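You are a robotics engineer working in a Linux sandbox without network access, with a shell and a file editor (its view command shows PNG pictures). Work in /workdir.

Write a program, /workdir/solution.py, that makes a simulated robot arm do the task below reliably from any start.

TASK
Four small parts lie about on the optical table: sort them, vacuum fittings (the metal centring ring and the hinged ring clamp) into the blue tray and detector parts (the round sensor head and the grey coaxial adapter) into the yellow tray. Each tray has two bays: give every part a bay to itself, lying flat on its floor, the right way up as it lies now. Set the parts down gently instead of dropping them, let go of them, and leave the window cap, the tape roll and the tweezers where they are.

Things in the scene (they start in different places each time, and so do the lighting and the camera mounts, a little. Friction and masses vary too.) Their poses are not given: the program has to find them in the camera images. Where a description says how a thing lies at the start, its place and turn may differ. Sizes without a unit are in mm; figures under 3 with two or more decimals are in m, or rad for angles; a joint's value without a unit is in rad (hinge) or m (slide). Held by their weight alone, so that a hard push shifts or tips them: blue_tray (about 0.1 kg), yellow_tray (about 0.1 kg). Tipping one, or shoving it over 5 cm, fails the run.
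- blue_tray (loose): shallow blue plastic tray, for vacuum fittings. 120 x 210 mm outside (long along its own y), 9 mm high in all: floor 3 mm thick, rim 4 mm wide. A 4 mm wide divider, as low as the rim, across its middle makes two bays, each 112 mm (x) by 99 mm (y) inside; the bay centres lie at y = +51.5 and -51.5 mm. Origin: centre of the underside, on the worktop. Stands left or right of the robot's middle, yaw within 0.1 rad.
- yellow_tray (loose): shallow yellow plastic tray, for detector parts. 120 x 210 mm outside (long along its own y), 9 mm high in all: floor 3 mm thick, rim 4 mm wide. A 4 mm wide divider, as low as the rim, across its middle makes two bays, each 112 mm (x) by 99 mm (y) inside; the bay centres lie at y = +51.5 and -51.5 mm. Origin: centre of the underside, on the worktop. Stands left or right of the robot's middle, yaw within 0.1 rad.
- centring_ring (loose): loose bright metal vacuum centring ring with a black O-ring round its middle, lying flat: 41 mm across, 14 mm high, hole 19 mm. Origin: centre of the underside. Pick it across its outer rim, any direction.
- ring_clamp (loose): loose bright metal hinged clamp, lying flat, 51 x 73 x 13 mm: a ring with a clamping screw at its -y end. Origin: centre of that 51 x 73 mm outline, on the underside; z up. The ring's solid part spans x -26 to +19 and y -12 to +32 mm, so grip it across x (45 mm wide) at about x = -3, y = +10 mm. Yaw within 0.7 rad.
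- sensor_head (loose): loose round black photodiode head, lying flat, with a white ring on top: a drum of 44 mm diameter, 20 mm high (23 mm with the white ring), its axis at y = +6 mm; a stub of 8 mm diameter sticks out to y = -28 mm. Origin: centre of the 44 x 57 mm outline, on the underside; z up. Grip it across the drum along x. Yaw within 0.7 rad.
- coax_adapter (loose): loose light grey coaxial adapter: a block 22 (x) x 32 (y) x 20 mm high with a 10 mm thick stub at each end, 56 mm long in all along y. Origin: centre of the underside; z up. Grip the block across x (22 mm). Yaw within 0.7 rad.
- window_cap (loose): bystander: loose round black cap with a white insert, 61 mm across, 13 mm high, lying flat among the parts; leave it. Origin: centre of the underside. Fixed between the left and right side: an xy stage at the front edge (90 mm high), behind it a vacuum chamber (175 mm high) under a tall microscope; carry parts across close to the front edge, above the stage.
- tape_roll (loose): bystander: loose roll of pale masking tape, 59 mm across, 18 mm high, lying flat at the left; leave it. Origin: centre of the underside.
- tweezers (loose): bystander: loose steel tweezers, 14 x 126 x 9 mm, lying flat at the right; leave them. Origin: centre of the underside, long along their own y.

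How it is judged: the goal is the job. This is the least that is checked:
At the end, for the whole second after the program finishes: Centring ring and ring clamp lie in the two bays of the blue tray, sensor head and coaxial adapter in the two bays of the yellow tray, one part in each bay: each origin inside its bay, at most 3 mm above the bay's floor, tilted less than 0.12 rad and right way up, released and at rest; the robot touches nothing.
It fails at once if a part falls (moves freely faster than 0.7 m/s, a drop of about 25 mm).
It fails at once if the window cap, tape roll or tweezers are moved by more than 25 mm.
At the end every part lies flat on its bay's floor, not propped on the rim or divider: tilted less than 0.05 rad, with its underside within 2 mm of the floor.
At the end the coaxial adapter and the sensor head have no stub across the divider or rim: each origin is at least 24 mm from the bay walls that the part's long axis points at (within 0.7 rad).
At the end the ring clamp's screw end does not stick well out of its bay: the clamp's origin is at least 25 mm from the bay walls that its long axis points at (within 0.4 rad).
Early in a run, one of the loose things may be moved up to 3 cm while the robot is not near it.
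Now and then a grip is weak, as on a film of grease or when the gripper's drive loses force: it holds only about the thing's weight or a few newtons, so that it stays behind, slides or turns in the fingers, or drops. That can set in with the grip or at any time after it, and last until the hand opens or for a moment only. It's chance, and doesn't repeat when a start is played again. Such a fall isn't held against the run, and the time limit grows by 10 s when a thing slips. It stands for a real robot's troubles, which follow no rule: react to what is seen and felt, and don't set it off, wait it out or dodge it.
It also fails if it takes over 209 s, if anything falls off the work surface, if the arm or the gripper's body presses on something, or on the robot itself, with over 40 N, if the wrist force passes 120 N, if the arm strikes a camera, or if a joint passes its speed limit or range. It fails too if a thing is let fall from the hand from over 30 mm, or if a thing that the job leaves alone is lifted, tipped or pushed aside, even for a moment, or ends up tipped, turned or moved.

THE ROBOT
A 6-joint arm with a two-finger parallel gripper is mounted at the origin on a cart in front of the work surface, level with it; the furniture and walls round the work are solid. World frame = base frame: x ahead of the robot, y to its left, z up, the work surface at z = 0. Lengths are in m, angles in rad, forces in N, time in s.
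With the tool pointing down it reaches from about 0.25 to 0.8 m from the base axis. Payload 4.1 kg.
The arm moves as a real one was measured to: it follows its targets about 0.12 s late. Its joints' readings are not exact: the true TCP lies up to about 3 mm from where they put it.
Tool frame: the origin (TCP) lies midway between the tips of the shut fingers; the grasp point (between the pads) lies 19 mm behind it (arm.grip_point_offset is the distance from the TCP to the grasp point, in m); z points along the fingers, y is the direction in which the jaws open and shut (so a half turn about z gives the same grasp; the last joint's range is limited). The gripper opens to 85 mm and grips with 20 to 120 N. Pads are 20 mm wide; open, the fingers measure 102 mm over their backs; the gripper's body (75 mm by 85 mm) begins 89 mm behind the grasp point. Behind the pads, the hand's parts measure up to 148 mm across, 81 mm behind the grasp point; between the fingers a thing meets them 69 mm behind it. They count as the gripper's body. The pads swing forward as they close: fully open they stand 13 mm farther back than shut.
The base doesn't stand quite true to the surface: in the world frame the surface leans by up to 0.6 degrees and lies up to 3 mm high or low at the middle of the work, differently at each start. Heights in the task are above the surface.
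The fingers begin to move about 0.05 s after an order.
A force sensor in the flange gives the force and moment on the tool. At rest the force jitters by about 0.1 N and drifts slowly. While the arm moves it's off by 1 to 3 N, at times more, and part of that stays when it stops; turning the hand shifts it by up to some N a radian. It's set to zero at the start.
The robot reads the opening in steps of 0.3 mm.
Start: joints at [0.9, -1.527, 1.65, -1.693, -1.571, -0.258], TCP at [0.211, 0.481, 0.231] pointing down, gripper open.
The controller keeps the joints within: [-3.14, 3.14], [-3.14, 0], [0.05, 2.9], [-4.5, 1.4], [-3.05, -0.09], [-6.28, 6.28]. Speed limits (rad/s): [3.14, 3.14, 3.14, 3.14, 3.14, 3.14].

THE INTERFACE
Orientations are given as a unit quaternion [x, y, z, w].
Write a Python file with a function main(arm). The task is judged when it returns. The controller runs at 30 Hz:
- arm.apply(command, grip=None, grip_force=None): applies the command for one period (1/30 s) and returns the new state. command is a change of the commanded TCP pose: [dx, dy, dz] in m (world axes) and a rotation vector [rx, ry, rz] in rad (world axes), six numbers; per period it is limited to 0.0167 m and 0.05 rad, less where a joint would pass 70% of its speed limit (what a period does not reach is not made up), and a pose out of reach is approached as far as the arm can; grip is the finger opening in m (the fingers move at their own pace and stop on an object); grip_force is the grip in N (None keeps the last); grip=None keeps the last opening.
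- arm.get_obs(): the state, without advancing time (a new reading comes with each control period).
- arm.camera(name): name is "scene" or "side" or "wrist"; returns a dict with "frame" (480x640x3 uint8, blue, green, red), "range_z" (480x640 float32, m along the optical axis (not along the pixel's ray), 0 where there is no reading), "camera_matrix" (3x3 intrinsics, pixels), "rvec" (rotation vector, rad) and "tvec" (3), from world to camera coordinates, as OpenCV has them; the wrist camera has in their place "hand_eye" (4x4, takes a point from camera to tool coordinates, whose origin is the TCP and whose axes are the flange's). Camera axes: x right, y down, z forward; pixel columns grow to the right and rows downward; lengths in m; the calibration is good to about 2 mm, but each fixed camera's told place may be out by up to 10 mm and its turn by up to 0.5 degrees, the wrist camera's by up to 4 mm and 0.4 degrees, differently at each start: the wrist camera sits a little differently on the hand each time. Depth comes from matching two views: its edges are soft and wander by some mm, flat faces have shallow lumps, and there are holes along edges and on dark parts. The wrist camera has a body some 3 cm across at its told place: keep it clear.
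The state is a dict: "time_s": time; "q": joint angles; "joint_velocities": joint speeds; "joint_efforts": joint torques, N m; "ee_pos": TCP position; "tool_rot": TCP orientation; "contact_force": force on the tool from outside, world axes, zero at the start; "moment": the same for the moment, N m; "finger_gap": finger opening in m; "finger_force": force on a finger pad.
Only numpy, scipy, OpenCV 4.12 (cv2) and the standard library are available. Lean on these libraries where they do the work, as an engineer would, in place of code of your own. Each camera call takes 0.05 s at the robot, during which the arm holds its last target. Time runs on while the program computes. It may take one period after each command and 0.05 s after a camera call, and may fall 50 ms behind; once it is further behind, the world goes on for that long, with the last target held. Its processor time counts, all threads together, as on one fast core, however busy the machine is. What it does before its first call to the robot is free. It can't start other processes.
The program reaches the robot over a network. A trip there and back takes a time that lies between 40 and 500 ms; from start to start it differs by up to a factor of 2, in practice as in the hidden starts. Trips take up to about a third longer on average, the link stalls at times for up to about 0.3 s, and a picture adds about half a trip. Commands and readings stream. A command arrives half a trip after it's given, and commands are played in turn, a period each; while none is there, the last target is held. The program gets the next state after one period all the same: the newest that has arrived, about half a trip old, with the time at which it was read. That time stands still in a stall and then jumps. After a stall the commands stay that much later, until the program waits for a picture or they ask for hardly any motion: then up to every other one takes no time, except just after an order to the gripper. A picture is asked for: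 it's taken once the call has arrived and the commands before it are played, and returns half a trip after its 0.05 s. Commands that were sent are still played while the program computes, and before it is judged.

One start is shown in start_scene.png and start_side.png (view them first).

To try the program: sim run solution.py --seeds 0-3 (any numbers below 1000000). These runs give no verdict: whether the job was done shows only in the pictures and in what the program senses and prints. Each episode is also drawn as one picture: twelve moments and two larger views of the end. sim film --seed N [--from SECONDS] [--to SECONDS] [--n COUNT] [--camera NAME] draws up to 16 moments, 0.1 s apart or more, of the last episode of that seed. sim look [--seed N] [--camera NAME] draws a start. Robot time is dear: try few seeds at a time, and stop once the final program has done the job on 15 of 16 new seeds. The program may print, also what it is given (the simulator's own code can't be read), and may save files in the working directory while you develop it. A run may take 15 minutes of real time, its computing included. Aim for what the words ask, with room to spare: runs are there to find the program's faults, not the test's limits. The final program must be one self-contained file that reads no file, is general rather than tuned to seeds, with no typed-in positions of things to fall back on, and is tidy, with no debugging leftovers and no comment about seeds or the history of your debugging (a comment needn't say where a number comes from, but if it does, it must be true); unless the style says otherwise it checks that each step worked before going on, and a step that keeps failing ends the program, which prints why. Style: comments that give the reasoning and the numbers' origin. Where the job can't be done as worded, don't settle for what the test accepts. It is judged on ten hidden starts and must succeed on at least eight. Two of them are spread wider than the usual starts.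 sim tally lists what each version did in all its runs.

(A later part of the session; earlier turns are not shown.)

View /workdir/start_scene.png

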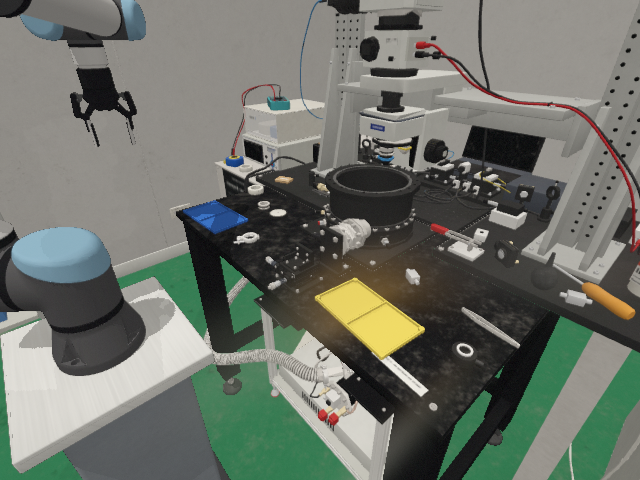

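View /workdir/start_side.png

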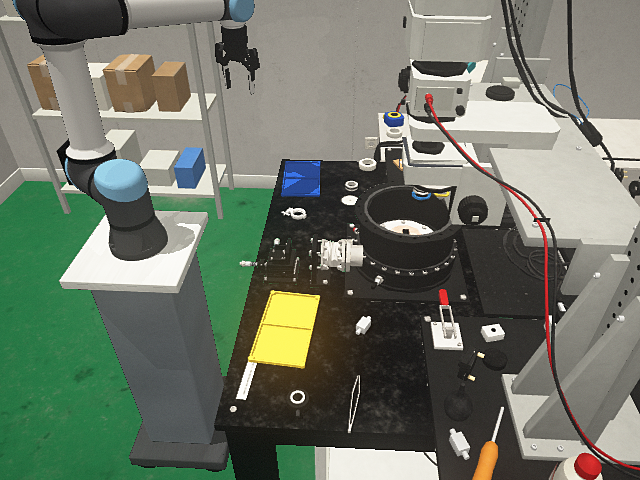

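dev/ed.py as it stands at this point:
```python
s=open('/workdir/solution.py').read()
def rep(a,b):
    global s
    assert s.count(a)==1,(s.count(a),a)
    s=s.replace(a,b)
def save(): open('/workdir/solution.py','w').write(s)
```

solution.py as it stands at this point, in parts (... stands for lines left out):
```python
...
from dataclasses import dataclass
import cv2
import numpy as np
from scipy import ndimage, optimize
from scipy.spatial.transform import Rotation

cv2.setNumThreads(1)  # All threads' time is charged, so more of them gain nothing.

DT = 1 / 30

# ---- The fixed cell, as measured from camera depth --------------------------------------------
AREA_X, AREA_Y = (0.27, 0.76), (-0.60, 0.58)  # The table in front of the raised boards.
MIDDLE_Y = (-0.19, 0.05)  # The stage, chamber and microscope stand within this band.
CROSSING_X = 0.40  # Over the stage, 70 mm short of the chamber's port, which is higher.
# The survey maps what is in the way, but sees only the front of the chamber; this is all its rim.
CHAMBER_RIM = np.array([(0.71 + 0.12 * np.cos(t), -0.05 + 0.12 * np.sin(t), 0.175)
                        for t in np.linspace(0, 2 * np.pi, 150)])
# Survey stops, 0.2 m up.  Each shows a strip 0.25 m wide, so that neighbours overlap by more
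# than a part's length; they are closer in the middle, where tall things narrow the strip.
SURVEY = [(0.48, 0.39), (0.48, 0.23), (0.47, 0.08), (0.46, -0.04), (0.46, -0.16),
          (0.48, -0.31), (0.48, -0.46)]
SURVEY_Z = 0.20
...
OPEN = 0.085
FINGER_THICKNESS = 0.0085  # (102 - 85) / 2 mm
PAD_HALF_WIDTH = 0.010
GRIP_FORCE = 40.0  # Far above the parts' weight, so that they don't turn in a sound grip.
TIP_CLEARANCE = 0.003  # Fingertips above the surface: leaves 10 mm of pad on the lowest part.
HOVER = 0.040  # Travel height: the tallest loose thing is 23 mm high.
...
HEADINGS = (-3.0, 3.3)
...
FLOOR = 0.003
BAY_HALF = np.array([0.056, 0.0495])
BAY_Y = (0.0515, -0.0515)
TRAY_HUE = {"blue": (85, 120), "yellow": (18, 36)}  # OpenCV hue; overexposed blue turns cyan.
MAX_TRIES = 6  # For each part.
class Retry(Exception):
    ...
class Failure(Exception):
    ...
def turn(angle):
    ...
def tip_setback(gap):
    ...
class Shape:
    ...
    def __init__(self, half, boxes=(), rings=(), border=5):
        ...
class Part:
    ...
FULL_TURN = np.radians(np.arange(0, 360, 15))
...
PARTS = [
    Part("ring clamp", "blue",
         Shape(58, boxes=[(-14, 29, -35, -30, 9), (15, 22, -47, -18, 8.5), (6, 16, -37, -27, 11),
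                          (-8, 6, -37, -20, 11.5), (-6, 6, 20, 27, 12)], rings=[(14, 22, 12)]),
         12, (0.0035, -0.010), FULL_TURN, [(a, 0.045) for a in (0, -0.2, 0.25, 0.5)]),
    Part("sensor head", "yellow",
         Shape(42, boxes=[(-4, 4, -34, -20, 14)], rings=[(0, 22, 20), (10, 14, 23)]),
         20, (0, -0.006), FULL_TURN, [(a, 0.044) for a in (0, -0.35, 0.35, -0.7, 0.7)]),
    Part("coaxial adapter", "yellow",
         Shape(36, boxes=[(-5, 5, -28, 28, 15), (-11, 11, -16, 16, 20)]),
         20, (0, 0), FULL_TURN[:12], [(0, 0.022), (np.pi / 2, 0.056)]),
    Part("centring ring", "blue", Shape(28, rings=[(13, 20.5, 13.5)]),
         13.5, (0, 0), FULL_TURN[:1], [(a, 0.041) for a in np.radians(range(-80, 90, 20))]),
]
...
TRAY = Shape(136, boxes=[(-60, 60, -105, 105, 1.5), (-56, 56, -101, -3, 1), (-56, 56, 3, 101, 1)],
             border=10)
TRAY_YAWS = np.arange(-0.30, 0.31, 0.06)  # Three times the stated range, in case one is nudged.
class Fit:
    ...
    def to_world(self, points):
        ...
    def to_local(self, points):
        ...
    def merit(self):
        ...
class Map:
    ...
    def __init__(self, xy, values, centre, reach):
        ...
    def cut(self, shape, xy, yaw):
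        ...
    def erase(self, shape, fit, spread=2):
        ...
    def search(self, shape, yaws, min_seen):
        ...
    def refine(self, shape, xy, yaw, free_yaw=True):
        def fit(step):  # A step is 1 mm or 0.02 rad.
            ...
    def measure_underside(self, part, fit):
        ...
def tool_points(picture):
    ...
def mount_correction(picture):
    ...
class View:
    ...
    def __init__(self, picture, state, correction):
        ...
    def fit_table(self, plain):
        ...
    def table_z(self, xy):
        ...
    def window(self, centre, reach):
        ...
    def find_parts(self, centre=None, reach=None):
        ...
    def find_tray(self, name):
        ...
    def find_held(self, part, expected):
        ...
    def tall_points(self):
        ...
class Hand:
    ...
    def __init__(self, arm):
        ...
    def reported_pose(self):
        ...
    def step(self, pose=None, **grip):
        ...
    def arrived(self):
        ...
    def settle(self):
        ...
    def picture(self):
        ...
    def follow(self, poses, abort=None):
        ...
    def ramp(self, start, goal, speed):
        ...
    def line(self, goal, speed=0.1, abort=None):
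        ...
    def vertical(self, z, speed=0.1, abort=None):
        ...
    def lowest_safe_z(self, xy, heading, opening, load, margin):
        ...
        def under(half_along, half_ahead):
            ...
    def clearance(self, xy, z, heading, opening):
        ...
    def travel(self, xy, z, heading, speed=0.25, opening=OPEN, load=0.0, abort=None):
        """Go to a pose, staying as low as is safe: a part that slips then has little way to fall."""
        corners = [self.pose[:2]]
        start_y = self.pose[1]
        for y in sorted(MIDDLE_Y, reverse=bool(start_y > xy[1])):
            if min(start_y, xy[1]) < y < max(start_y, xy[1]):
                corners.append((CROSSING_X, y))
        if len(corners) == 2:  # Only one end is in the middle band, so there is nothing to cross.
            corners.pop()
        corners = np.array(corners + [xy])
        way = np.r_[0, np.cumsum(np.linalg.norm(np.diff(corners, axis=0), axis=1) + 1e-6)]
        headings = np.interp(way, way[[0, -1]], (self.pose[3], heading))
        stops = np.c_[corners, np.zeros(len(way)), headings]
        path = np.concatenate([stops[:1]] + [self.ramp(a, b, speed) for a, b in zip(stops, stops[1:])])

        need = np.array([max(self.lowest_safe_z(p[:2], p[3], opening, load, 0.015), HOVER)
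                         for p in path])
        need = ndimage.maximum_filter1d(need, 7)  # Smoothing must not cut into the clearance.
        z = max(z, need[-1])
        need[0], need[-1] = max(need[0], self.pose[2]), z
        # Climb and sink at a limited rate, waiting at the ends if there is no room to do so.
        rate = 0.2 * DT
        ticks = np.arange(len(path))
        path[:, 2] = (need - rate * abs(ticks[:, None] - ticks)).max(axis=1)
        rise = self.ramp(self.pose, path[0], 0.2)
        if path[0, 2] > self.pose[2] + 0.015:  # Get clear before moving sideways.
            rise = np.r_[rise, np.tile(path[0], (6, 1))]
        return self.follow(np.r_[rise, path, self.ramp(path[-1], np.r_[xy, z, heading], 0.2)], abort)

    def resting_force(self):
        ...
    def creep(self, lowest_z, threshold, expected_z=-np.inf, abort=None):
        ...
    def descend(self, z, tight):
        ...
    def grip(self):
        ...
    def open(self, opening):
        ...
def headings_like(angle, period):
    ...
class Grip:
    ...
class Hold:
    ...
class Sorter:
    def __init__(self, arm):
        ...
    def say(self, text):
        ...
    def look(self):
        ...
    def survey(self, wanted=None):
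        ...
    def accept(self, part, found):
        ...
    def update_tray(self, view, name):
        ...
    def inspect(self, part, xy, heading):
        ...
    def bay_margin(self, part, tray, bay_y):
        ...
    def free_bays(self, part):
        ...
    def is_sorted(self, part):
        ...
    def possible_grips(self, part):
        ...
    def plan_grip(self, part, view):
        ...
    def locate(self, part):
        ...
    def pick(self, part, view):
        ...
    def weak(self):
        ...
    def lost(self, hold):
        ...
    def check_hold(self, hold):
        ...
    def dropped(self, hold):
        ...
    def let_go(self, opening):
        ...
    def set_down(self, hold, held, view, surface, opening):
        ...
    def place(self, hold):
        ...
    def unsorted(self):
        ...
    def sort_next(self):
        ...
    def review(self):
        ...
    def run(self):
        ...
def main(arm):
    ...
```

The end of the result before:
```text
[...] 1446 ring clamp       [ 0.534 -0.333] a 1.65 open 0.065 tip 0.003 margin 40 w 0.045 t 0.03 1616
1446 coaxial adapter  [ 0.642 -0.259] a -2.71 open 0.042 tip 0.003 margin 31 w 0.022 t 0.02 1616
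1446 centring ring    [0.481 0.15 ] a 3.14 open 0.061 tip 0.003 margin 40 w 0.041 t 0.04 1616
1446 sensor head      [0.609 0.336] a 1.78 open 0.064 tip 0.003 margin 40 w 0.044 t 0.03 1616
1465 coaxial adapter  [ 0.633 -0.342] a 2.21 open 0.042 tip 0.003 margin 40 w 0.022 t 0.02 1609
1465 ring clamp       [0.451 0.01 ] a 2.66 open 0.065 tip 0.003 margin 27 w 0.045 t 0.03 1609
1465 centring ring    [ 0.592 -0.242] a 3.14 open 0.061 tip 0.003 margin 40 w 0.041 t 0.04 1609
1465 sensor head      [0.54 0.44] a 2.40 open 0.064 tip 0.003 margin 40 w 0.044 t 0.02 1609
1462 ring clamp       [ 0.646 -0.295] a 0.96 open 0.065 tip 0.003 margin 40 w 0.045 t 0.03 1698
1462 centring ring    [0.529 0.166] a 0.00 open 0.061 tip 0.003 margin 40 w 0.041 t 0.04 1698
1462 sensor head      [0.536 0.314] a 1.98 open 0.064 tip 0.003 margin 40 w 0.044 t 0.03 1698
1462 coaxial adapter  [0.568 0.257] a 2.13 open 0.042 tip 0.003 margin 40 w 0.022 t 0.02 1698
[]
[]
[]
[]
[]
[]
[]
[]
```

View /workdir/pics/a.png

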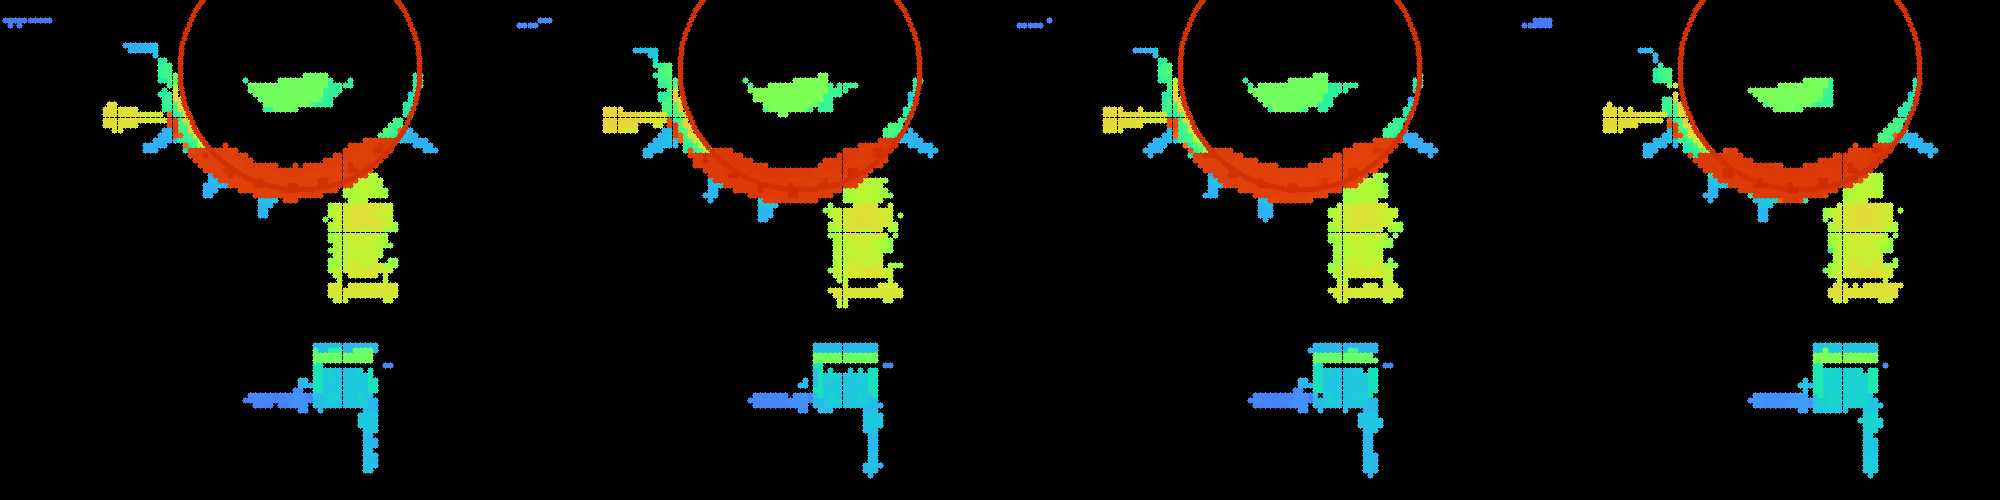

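```bash
cd /workdir; python3 - <<'E'
import sys,pickle,glob;sys.path.insert(0,'/workdir')
import numpy as np, solution as S
from scipy.optimize import least_squares
for f in sorted(glob.glob('data/r*.pkl'))[:4]:
    d=pickle.load(open(f,'rb'));P=np.concatenate([np.c_[v.xy,v.z][v.flat&v.clear&(v.z>.16)] for v in [S.View(s,s['obs'],d['corr']) for s in d['shots'][:7]]])
    a=np.arctan2(P[:,1]+.045,.705-P[:,0]);r=np.hypot(P[:,1]+.045,.705-P[:,0]);Q=np.array([P[m][r[m].argmax(),:2] for t in np.arange(-1.5,1.5,.05) if (m:=abs(a-t)<.025).sum()>100])
    print(least_squares(lambda p:np.hypot(*(Q-p[:2]).T)-p[2],[.7,0,.12],loss='cauchy',f_scale=.002).x,len(Q),np.median(P[:,2]))
sys.path.insert(0,'dev')
from ed import *
import ed
rep("MIDDLE_Y = (-0.19, 0.05)  # The stage, chamber and microscope stand within this band.","MIDDLE_Y = (-0.19, 0.0)  # The stage and the chamber's port divide the table along this band.")
a=ed.s.index("        start_y = self.pose[1]");b=ed.s.index("        corners = np.array(corners + [xy])")
ed.s=ed.s[:a]+'''        if np.linalg.norm(xy - self.pose[:2]) > 0.2:  # Long moves cross the middle at the front.
            low, high = sorted((self.pose[1], xy[1]))
            corners += [(CROSSING_X, y) for y in sorted(MIDDLE_Y, key=lambda y: abs(y - self.pose[1]))
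                        if low < y < high]
'''+ed.s[b:]
save()
E
```

```text
[ 0.7115837  -0.0380381   0.12934451] 38 0.16905284
[ 0.70929358 -0.03859087  0.12940755] 37 0.1705381
[ 0.71049222 -0.03970116  0.12939958] 37 0.16849005
[ 0.71115749 -0.03771577  0.12913999] 36 0.1706979
```

```bash
cd /workdir; python3 - <<'E'
import sys;sys.path.insert(0,'dev')
from ed import *
rep("(0.71 + 0.12 * np.cos(t), -0.05 + 0.12 * np.sin(t), 0.175)","(0.711 + 0.129 * np.cos(t), -0.039 + 0.129 * np.sin(t), 0.175)")
save()
E
cat > dev/bad.py <<'E'
# dev only: each part's first set-down is shifted onto a wall, to exercise the recovery
_sd=Sorter.set_down;_seen=set()
_off={'ring clamp':(0,.045),'sensor head':(.045,0),'coaxial adapter':(.0,.032),'centring ring':(.031,0)}
def _bad(self,hold,held,view,surface,opening):
    H=self.hand
    if hold.part.name not in _seen and np.linalg.norm(H.pose[:2]-self.trays[hold.part.tray].xy)<.07:
        _seen.add(hold.part.name);o=np.array(_off[hold.part.name]);o[1]*=np.sign(H.pose[1]-self.trays[hold.part.tray].xy[1])
        H.line([*(H.pose[:2]+o),*H.pose[2:]])
    return _sd(self,hold,held,view,surface,opening)
Sorter.set_down=_bad
E
mv data/r* data/old; cat solution.py dev/wrap.py > dev/rec.py; cat dev/rec.py dev/bad.py > dev/recbad.py; sim run dev/rec.py --seeds 8-10;  mkdir -p data/b; mv data/r* data/b; sim run dev/recbad.py --seeds 1; cat data/r*.txt; grep -h -E "plan_grip|creep|check_hold" data/b/*.txt
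```

```text
seed 8: ran (112.12 s, 4.65 s of it while the program computed)
  peaks (forces smoothed over 0.04 s; joint_speed as a share of its limit): {'wrist_N': 11.08, 'joint_speed': 0.45}
  printed:
    [ 35.0 s] the coaxial adapter is in the yellow tray
    [ 43.7 s] the centring ring needs another try: the fingers closed to 39 mm with 14 N
    [ 61.6 s] the centring ring is in the blue tray
    [ 83.4 s] the sensor head is in the yellow tray
    [104.7 s] the ring clamp is in the blue tray
    [110.5 s] all four parts are sorted
    /workdir/data/r218268_1706
seed 9: ran (98.8 s, 4.4 s of it while the program computed)
  peaks (forces smoothed over 0.04 s; joint_speed as a share of its limit): {'wrist_N': 9.58, 'joint_speed': 0.47}
  printed:
    [ 31.0 s] the ring clamp is in the blue tray
    [ 52.1 s] the coaxial adapter is in the yellow tray
    [ 70.8 s] the centring ring is in the blue tray
    [ 91.3 s] the sensor head is in the yellow tray
    [ 97.2 s] all four parts are sorted
    /workdir/data/r218247_1707
seed 10: ran (103.1 s, 4.38 s of it while the program computed)
  peaks (forces smoothed over 0.04 s; joint_speed as a share of its limit): {'wrist_N': 9.57, 'joint_speed': 0.31}
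  printed:
    [ 32.1 s] the ring clamp is in the blue tray
    [ 51.5 s] the sensor head is in the yellow tray
    [ 59.0 s] the coaxial adapter needs another try: the fingers closed to 22 mm with 1 N
    [ 77.7 s] the coaxial adapter is in the yellow tray
    [ 96.3 s] the centring ring is in the blue tray
    [101.6 s] all four parts are sorted
    /workdir/data/r218244_1709
seed 8 drawn, picture: /workdir/pics/film_18_8.png
seed 9 drawn, picture: /workdir/pics/film_18_9.png
seed 10 drawn, picture: /workdir/pics/film_18_10.png
3 run
seed 1: stopped at 175.33 s: the program stopped with an error, or used up its computing time (175.33 s, 4.77 s of it while the program computed)
  peaks (forces smoothed over 0.04 s; joint_speed as a share of its limit): {'wrist_N': 16.0, 'joint_speed': 0.36}
  printed:
    Traceback (most recent call last):
      File "/workdir/dev/recbad.py", line 987, in main
        pickle.dump(dict(log=np.array(log),shots=shots,corr=np.median(S.corrections,0),obstacles=H.obstacles),open(tag+'.pkl','wb'))
        ~~~~~~~~~~~^^^^^^^^^^^^^^^^^^^^^^^^^^^^^^^^^^^^^^^^^^^^^^^^^^^^^^^^^^^^^^^^^^^^^^^^^^^^^^^^^^^^^^^^^^^^^^^^^^^^^^^^^^^^^^^^^
    OSError: [Errno 27] File too large
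    [ 35.3 s] the coaxial adapter needs another try: it does not lie flat and free in its bay
    [ 61.0 s] the coaxial adapter is in the yellow tray
    [ 78.7 s] the sensor head needs another try: it does not lie flat and free in its bay
    [104.8 s] the sensor head is in the yellow tray
    [124.8 s] the ring clamp needs another try: it does not lie flat and free in its bay
    [149.6 s] the ring clamp is in the blue tray
    [167.5 s] the centring ring is in the blue tray
    [175.2 s] all four parts are sorted
    /workdir/data/r218810_1762
seed 1 drawn, picture: /workdir/pics/film_19_1.png
1 run
13.8 #6 survey [ 0.5  2.3 -0.8]
      ring clamp [500.8 429.1] yaw 0.95 sc 0.932 seen 1.00 base -0.3 tilt 0.005
      sensor head [543.3 286.7] yaw 5.94 sc 0.973 seen 1.00 base 0.1 tilt 0.003
      centring ring [ 538.3 -332.5] yaw 0.00 sc 0.969 seen 1.00 base -0.0 tilt 0.012
      coaxial adapter [ 540.3 -413.7] yaw 2.43 sc 0.980 seen 1.00 base 0.0 tilt 0.015
      yellow [428.3 229.3] yaw -0.01 sc 0.970 seen 1.00 base 0.0 tilt 0.000
      blue [ 406.4 -375.6] yaw 0.10 sc 0.969 seen 0.84 base 0.0 tilt 0.000
15.8 #7 inspect coaxial adapter True [ 539.1 -413.5] yaw 2.42 sc 0.983 seen 1.00 base -0.1 tilt 0.012
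15.8 #7 update_tray None
15.8 #7 plan_grip a -0.73 w 0.022 open 0.042 clr 0.015 tip 0.003
19.4 #7 grip 19.4 mm F 41
20.9 #8 check_hold [ 541.7 -411.7] yaw 2.44 sc 0.958 seen 0.71 base 36.6 tilt 0.008 shifted False dxy [2.6 1.9] dbase -0.1
24.9 #9 check_hold [428.8 180.6] yaw 3.16 sc 0.959 seen 0.71 base 35.6 tilt 0.017 shifted False dxy [0.8 2.8] dbase -0.1
24.9 #9 update_tray [428.1 229.8] yaw -0.01 sc 0.966 seen 0.73 base 0.0 tilt 0.000
32.8 #9 creep True z-surface 3.8 vs expected 0.2 thr 2.5
35.3 #10 inspect coaxial adapter True [426.9 146. ] yaw -0.02 sc 0.983 seen 1.00 base 3.4 tilt 0.018
35.3 #10 update_tray [427.  231.1] yaw -0.01 sc 0.971 seen 0.49 base 0.0 tilt 0.000
35.3 ** the coaxial adapter needs another try: it does not lie flat and free in its bay
36.6 #11 inspect coaxial adapter True [427.1 146.2] yaw -0.02 sc 0.982 seen 1.00 base 3.4 tilt 0.024
36.6 #11 update_tray [427.  231.4] yaw -0.00 sc 0.970 seen 0.49 base 0.0 tilt 0.000
36.6 #11 plan_grip a -0.02 w 0.022 open 0.042 clr 0.015 tip 0.003
47.4 #11 creep False z-surface -5.0 vs expected 7.4 thr 6
48.4 #11 grip 19.4 mm F 40
49.8 #12 check_hold [427.9 148.7] yaw 0.02 sc 0.960 seen 0.70 base 40.1 tilt 0.038 shifted False dxy [0.9 2.6] dbase 0.0
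51.1 #13 check_hold [427.7 182.6] yaw 0.02 sc 0.959 seen 0.70 base 35.7 tilt 0.039 shifted False dxy [0.9 2.8] dbase 0.0
51.1 #13 update_tray [428.1 229.9] yaw -0.01 sc 0.968 seen 0.74 base 0.0 tilt 0.000
58.5 #13 creep True z-surface 3.5 vs expected -0.7 thr 2.5
61.0 #14 inspect coaxial adapter True [425.8 179.6] yaw 0.01 sc 0.985 seen 1.00 base 2.9 tilt 0.006
61.0 #14 update_tray [427.5 230.1] yaw -0.01 sc 0.969 seen 0.65 base 0.0 tilt 0.000
61.0 ** the coaxial adapter is in the yellow tray
62.9 #15 inspect sensor head True [542. 286.] yaw 5.94 sc 0.972 seen 1.00 base 0.1 tilt 0.006
62.9 #15 update_tray [428.5 229.3] yaw -0.01 sc 0.931 seen 0.66 base 0.0 tilt 0.000
62.9 #15 plan_grip a -0.34 w 0.044 open 0.060 clr 0.015 tip 0.003
66.6 #15 grip 41.1 mm F 40
68.1 #16 check_hold [543.3 288.8] yaw 5.93 sc 0.942 seen 0.87 base 38.6 tilt 0.027 shifted False dxy [1.3 2.7] dbase -0.1
69.8 #17 check_hold [429.1 289.9] yaw 6.26 sc 0.945 seen 0.87 base 37.6 tilt 0.031 shifted False dxy [0.2 3. ] dbase 0.0
69.8 #17 update_tray [429.6 230.5] yaw -0.01 sc 0.971 seen 0.51 base 0.0 tilt 0.000
76.2 #17 creep True z-surface 7.2 vs expected 5.5 thr 2.5
78.7 #18 inspect sensor head True [471.3 286.8] yaw 0.00 sc 0.951 seen 1.00 base 6.8 tilt 0.172
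78.7 #18 update_tray [428.2 229.3] yaw -0.00 sc 0.937 seen 0.80 base 0.0 tilt 0.000
78.7 ** the sensor head needs another try: it does not lie flat and free in its bay
80.0 #19 inspect sensor head True [471.4 287.1] yaw -0.01 sc 0.948 seen 1.00 base 6.9 tilt 0.169
80.0 #19 update_tray [428.3 229.5] yaw -0.00 sc 0.937 seen 0.80 base 0.0 tilt 0.000
80.0 #19 plan_grip a -0.01 w 0.044 open 0.064 clr 0.015 tip 0.003
91.2 #19 creep False z-surface -5.0 vs expected 8.9 thr 6
92.1 #19 grip 42.2 mm F 39
93.7 #20 check_hold [471.5 290. ] yaw 0.01 sc 0.952 seen 0.87 base 45.2 tilt 0.148 shifted False dxy [0.1 2.9] dbase -0.3
95.0 #21 check_hold [428.6 289.9] yaw 0.02 sc 0.958 seen 0.87 base 37.2 tilt 0.144 shifted False dxy [0.1 2.8] dbase -0.3
95.0 #21 update_tray [429.8 230.7] yaw -0.01 sc 0.972 seen 0.51 base 0.0 tilt 0.000
102.3 #21 creep True z-surface 5.0 vs expected 0.4 thr 10
104.8 #22 inspect sensor head True [429.5 287.9] yaw -0.00 sc 0.976 seen 1.00 base 3.1 tilt 0.006
104.8 #22 update_tray [429.2 230.3] yaw -0.01 sc 0.938 seen 0.78 base 0.0 tilt 0.000
104.8 ** the sensor head is in the yellow tray
107.0 #23 inspect ring clamp True [501.3 428.3] yaw 0.95 sc 0.933 seen 1.00 base 0.1 tilt 0.008
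107.0 #23 update_tray None
107.0 #23 plan_grip a 0.95 w 0.045 open 0.065 clr 0.015 tip 0.003
110.8 #23 grip 40.6 mm F 41
112.3 #24 check_hold [499.6 429.9] yaw 0.96 sc 0.888 seen 0.80 base 38.4 tilt 0.014 shifted False dxy [-1.7  1.6] dbase -0.7
116.9 #25 check_hold [ 389.1 -328.7] yaw 1.67 sc 0.897 seen 0.81 base 36.5 tilt 0.010 shifted False dxy [-2.5  0.2] dbase -0.6
116.9 #25 update_tray [ 409.9 -373.3] yaw 0.10 sc 0.935 seen 0.73 base 0.0 tilt 0.000
122.3 #25 creep True z-surface 7.4 vs expected 5.5 thr 2.5
124.8 #26 inspect ring clamp True [ 395.9 -284.7] yaw 1.66 sc 0.923 seen 1.00 base 7.0 tilt 0.208
124.8 #26 update_tray [ 410.5 -373.8] yaw 0.11 sc 0.955 seen 0.71 base 0.0 tilt 0.000
124.8 ** the ring clamp needs another try: it does not lie flat and free in its bay
126.0 #27 inspect ring clamp True [ 395.8 -284.9] yaw 1.66 sc 0.917 seen 1.00 base 7.0 tilt 0.212
126.0 #27 update_tray [ 410.4 -374.1] yaw 0.11 sc 0.954 seen 0.73 base 0.0 tilt 0.000
126.0 #27 plan_grip a 1.66 w 0.045 open 0.065 clr 0.015 tip 0.003
137.5 #27 creep False z-surface -5.0 vs expected 9.8 thr 6
138.4 #27 grip 40.3 mm F 40
139.9 #28 check_hold [ 393.  -284.7] yaw 1.67 sc 0.925 seen 0.80 base 45.4 tilt 0.216 shifted False dxy [-2.8  0.2] dbase -0.9
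141.2 #29 check_hold [ 392.5 -327.3] yaw 1.68 sc 0.925 seen 0.80 base 36.1 tilt 0.213 shifted False dxy [-2.8  0.1] dbase -0.9
141.2 #29 update_tray [ 410.1 -373.4] yaw 0.10 sc 0.933 seen 0.74 base 0.0 tilt 0.000
147.1 #29 creep True z-surface 5.4 vs expected -1.1 thr 10
149.6 #30 inspect ring clamp True [ 395.2 -328.1] yaw 1.69 sc 0.934 seen 1.00 base 3.1 tilt 0.007
149.6 #30 update_tray [ 410. -374.] yaw 0.10 sc 0.940 seen 0.91 base 0.0 tilt 0.000
149.6 ** the ring clamp is in the blue tray
152.2 #31 inspect centring ring True [ 541.1 -333.3] yaw 0.00 sc 0.975 seen 1.00 base 0.3 tilt 0.003
152.2 #31 update_tray [ 409.1 -373.5] yaw 0.11 sc 0.889 seen 0.63 base 0.0 tilt 0.000
152.2 #31 plan_grip a 3.14 w 0.041 open 0.061 clr 0.015 tip 0.003
155.9 #31 grip 36.4 mm F 40
157.4 #32 check_hold [ 540.7 -335.5] yaw 0.00 sc 0.962 seen 0.83 base 38.4 tilt 0.005 shifted False dxy [-0.5 -2.2] dbase 0.0
159.4 #33 check_hold [ 414.4 -426.8] yaw 0.11 sc 0.964 seen 0.82 base 36.3 tilt 0.005 shifted False dxy [-0.3 -2.1] dbase 0.0
159.4 #33 update_tray [ 408.4 -373.5] yaw 0.10 sc 0.961 seen 0.54 base 0.0 tilt 0.000
165.1 #33 creep True z-surface 4.2 vs expected 2.7 thr 2.5
167.5 #34 inspect centring ring True [ 446.7 -424.5] yaw 0.00 sc 0.979 seen 1.00 base 3.2 tilt 0.001
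167.5 #34 update_tray [ 409.  -373.8] yaw 0.10 sc 0.944 seen 0.82 base 0.0 tilt 0.000
167.5 ** the centring ring is in the blue tray
171.8 #35 update_tray [ 408.3 -374. ] yaw 0.10 sc 0.936 seen 0.94 base 0.0 tilt 0.000
175.2 #36 update_tray [429.  231.1] yaw -0.01 sc 0.960 seen 0.91 base 0.0 tilt 0.000
175.2 #36 review 
      ring clamp [ 393.6 -327.5] yaw 1.69 sc 0.928 seen 1.00 base 3.0 tilt 0.006 margin 19.0
      sensor head [429.3 289.3] yaw -0.00 sc 0.986 seen 1.00 base 3.1 tilt 0.006 margin 20.8
      centring ring [ 445.7 -425.9] yaw 0.00 sc 0.973 seen 1.00 base 3.1 tilt 0.002 margin 3.8
      coaxial adapter [427.4 179. ] yaw 0.02 sc 0.971 seen 1.00 base 2.8 tilt 0.008 margin 20.8
175.2 ** all four parts are sorted
15.6 #7 plan_grip a 0.58 w 0.045 open 0.065 clr 0.015 tip 0.003
20.6 #8 check_hold [ 526.4 -263.1] yaw 0.58 sc 0.924 seen 0.80 base 38.1 tilt 0.021 shifted False dxy [-1.1  2.6] dbase -1.1
24.4 #9 check_hold [430.1 255.6] yaw -0.05 sc 0.904 seen 0.80 base 34.2 tilt 0.017 shifted False dxy [0.5 2.7] dbase -1.0
29.7 #9 creep True z-surface 1.9 vs expected -0.6 thr 2.5
34.2 #11 plan_grip a 0.62 w 0.044 open 0.064 clr 0.015 tip 0.003
39.2 #12 check_hold [596.4 193.5] yaw 0.62 sc 0.959 seen 0.86 base 38.5 tilt 0.033 shifted False dxy [-1.7  2.9] dbase -0.6
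42.8 #13 check_hold [ 401.8 -271.2] yaw 0.06 sc 0.952 seen 0.86 base 36.5 tilt 0.027 shifted False dxy [-0.1  3.4] dbase -0.4
49.1 #13 creep True z-surface 1.8 vs expected -0.2 thr 2.5
54.0 #15 plan_grip a -0.17 w 0.022 open 0.042 clr 0.015 tip 0.003
60.8 #16 plan_grip a -0.18 w 0.022 open 0.042 clr 0.015 tip 0.003
65.9 #17 check_hold [503.3  34.6] yaw 3.01 sc 0.956 seen 0.70 base 36.5 tilt 0.008 shifted False dxy [1.3 2.7] dbase -0.2
69.2 #18 check_hold [ 411.5 -379. ] yaw 3.26 sc 0.953 seen 0.71 base 34.7 tilt 0.011 shifted False dxy [0.4 3.2] dbase -0.2
75.3 #18 creep True z-surface 3.2 vs expected -0.4 thr 2.5
81.9 #20 plan_grip a 0.00 w 0.041 open 0.061 clr 0.015 tip 0.003
87.0 #21 check_hold [628.3 265. ] yaw 0.00 sc 0.967 seen 0.83 base 38.1 tilt 0.002 shifted False dxy [0.2 2.3] dbase -0.4
89.0 #22 check_hold [439.1 348. ] yaw -0.06 sc 0.967 seen 0.83 base 33.8 tilt 0.001 shifted False dxy [0.4 2.2] dbase -0.3
94.0 #22 creep True z-surface 2.0 vs expected 0.3 thr 2.5
16.3 #7 plan_grip a -1.49 w 0.045 open 0.065 clr 0.015 tip 0.003
21.4 #8 check_hold [ 536.1 -332.1] yaw 4.80 sc 0.898 seen 0.82 base 38.5 tilt 0.012 shifted False dxy [ 2.  -0.2] dbase -0.6
23.0 #9 check_hold [ 418.5 -321. ] yaw 4.78 sc 0.895 seen 0.82 base 36.1 tilt 0.018 shifted False dxy [ 2.2 -0.4] dbase -0.6
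28.6 #9 creep True z-surface 1.5 vs expected -0.8 thr 2.5
33.3 #11 plan_grip a -2.71 w 0.022 open 0.042 clr 0.015 tip 0.003
38.8 #12 check_hold [ 642.4 -260.7] yaw 0.46 sc 0.950 seen 0.71 base 36.5 tilt 0.016 shifted False dxy [-0.3 -1.8] dbase 0.1
43.1 #13 check_hold [430.6 261.9] yaw 1.69 sc 0.949 seen 0.72 base 37.0 tilt 0.004 shifted False dxy [ 1.3 -0.8] dbase 0.2
49.7 #13 creep True z-surface 3.2 vs expected 0.1 thr 2.5
54.7 #15 plan_grip a 0.00 w 0.041 open 0.061 clr 0.015 tip 0.003
60.1 #16 check_hold [480.4 151.6] yaw 0.00 sc 0.971 seen 0.84 base 38.3 tilt 0.001 shifted False dxy [0.4 1.6] dbase -0.1
63.0 #17 check_hold [ 400.6 -218.9] yaw 0.07 sc 0.967 seen 0.83 base 36.9 tilt 0.008 shifted False dxy [0.2 1.7] dbase -0.1
68.5 #17 creep True z-surface 2.4 vs expected 0.6 thr 2.5
74.7 #19 plan_grip a -1.38 w 0.044 open 0.064 clr 0.015 tip 0.003
80.1 #20 check_hold [610.4 337.6] yaw 1.77 sc 0.962 seen 0.87 base 38.7 tilt 0.026 shifted False dxy [2.9 0.3] dbase -0.2
82.0 #21 check_hold [417. 365.] yaw 1.67 sc 0.956 seen 0.87 base 38.7 tilt 0.024 shifted False dxy [ 2.9 -0. ] dbase -0.2
88.9 #21 creep True z-surface 1.6 vs expected -0.4 thr 2.5
17.0 #7 plan_grip a 1.33 w 0.022 open 0.042 clr 0.009 tip 0.003
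22.9 #8 check_hold [ 456.8 -210.4] yaw 1.38 sc 0.957 seen 0.71 base 36.7 tilt 0.012 shifted False dxy [-2.6  1.9] dbase -0.1
24.6 #9 check_hold [ 484.9 -330. ] yaw 1.60 sc 0.962 seen 0.71 base 35.4 tilt 0.008 shifted False dxy [-2.8  1.2] dbase -0.1
32.5 #9 creep True z-surface 3.2 vs expected -0.1 thr 2.5
38.4 #11 plan_grip a 0.00 w 0.041 open 0.061 clr 0.015 tip 0.003
45.1 #12 plan_grip a 0.00 w 0.041 open 0.061 clr 0.015 tip 0.003
50.4 #13 check_hold [472.7  79.5] yaw 0.00 sc 0.956 seen 0.84 base 38.5 tilt 0.004 shifted False dxy [0.5 1.9] dbase 0.1
52.5 #14 check_hold [468.2 290.1] yaw 0.07 sc 0.957 seen 0.83 base 38.0 tilt 0.004 shifted False dxy [0.4 2. ] dbase 0.1
59.0 #14 creep True z-surface 1.8 vs expected 0.4 thr 2.5
63.4 #16 plan_grip a -0.48 w 0.044 open 0.064 clr 0.015 tip 0.003
68.8 #17 check_hold [483.4 163. ] yaw 5.81 sc 0.940 seen 0.87 base 38.8 tilt 0.027 shifted False dxy [1.8 2.6] dbase 0.1
72.9 #18 check_hold [ 485.4 -424.9] yaw 6.25 sc 0.944 seen 0.87 base 37.3 tilt 0.032 shifted False dxy [0.3 3.3] dbase 0.2
80.8 #18 creep True z-surface 1.2 vs expected -0.4 thr 2.5
88.3 #20 plan_grip a 0.61 w 0.045 open 0.065 clr 0.015 tip 0.003
94.0 #21 check_hold [611.2 342.7] yaw 0.63 sc 0.904 seen 0.80 base 38.2 tilt 0.011 shifted False dxy [-0.8  2.2] dbase -0.7
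95.9 #22 check_hold [455.2 403.5] yaw 0.08 sc 0.892 seen 0.81 base 37.6 tilt 0.013 shifted False dxy [0.4 2.3] dbase -0.6
102.1 #22 creep True z-surface 1.5 vs expected -0.5 thr 2.5
```

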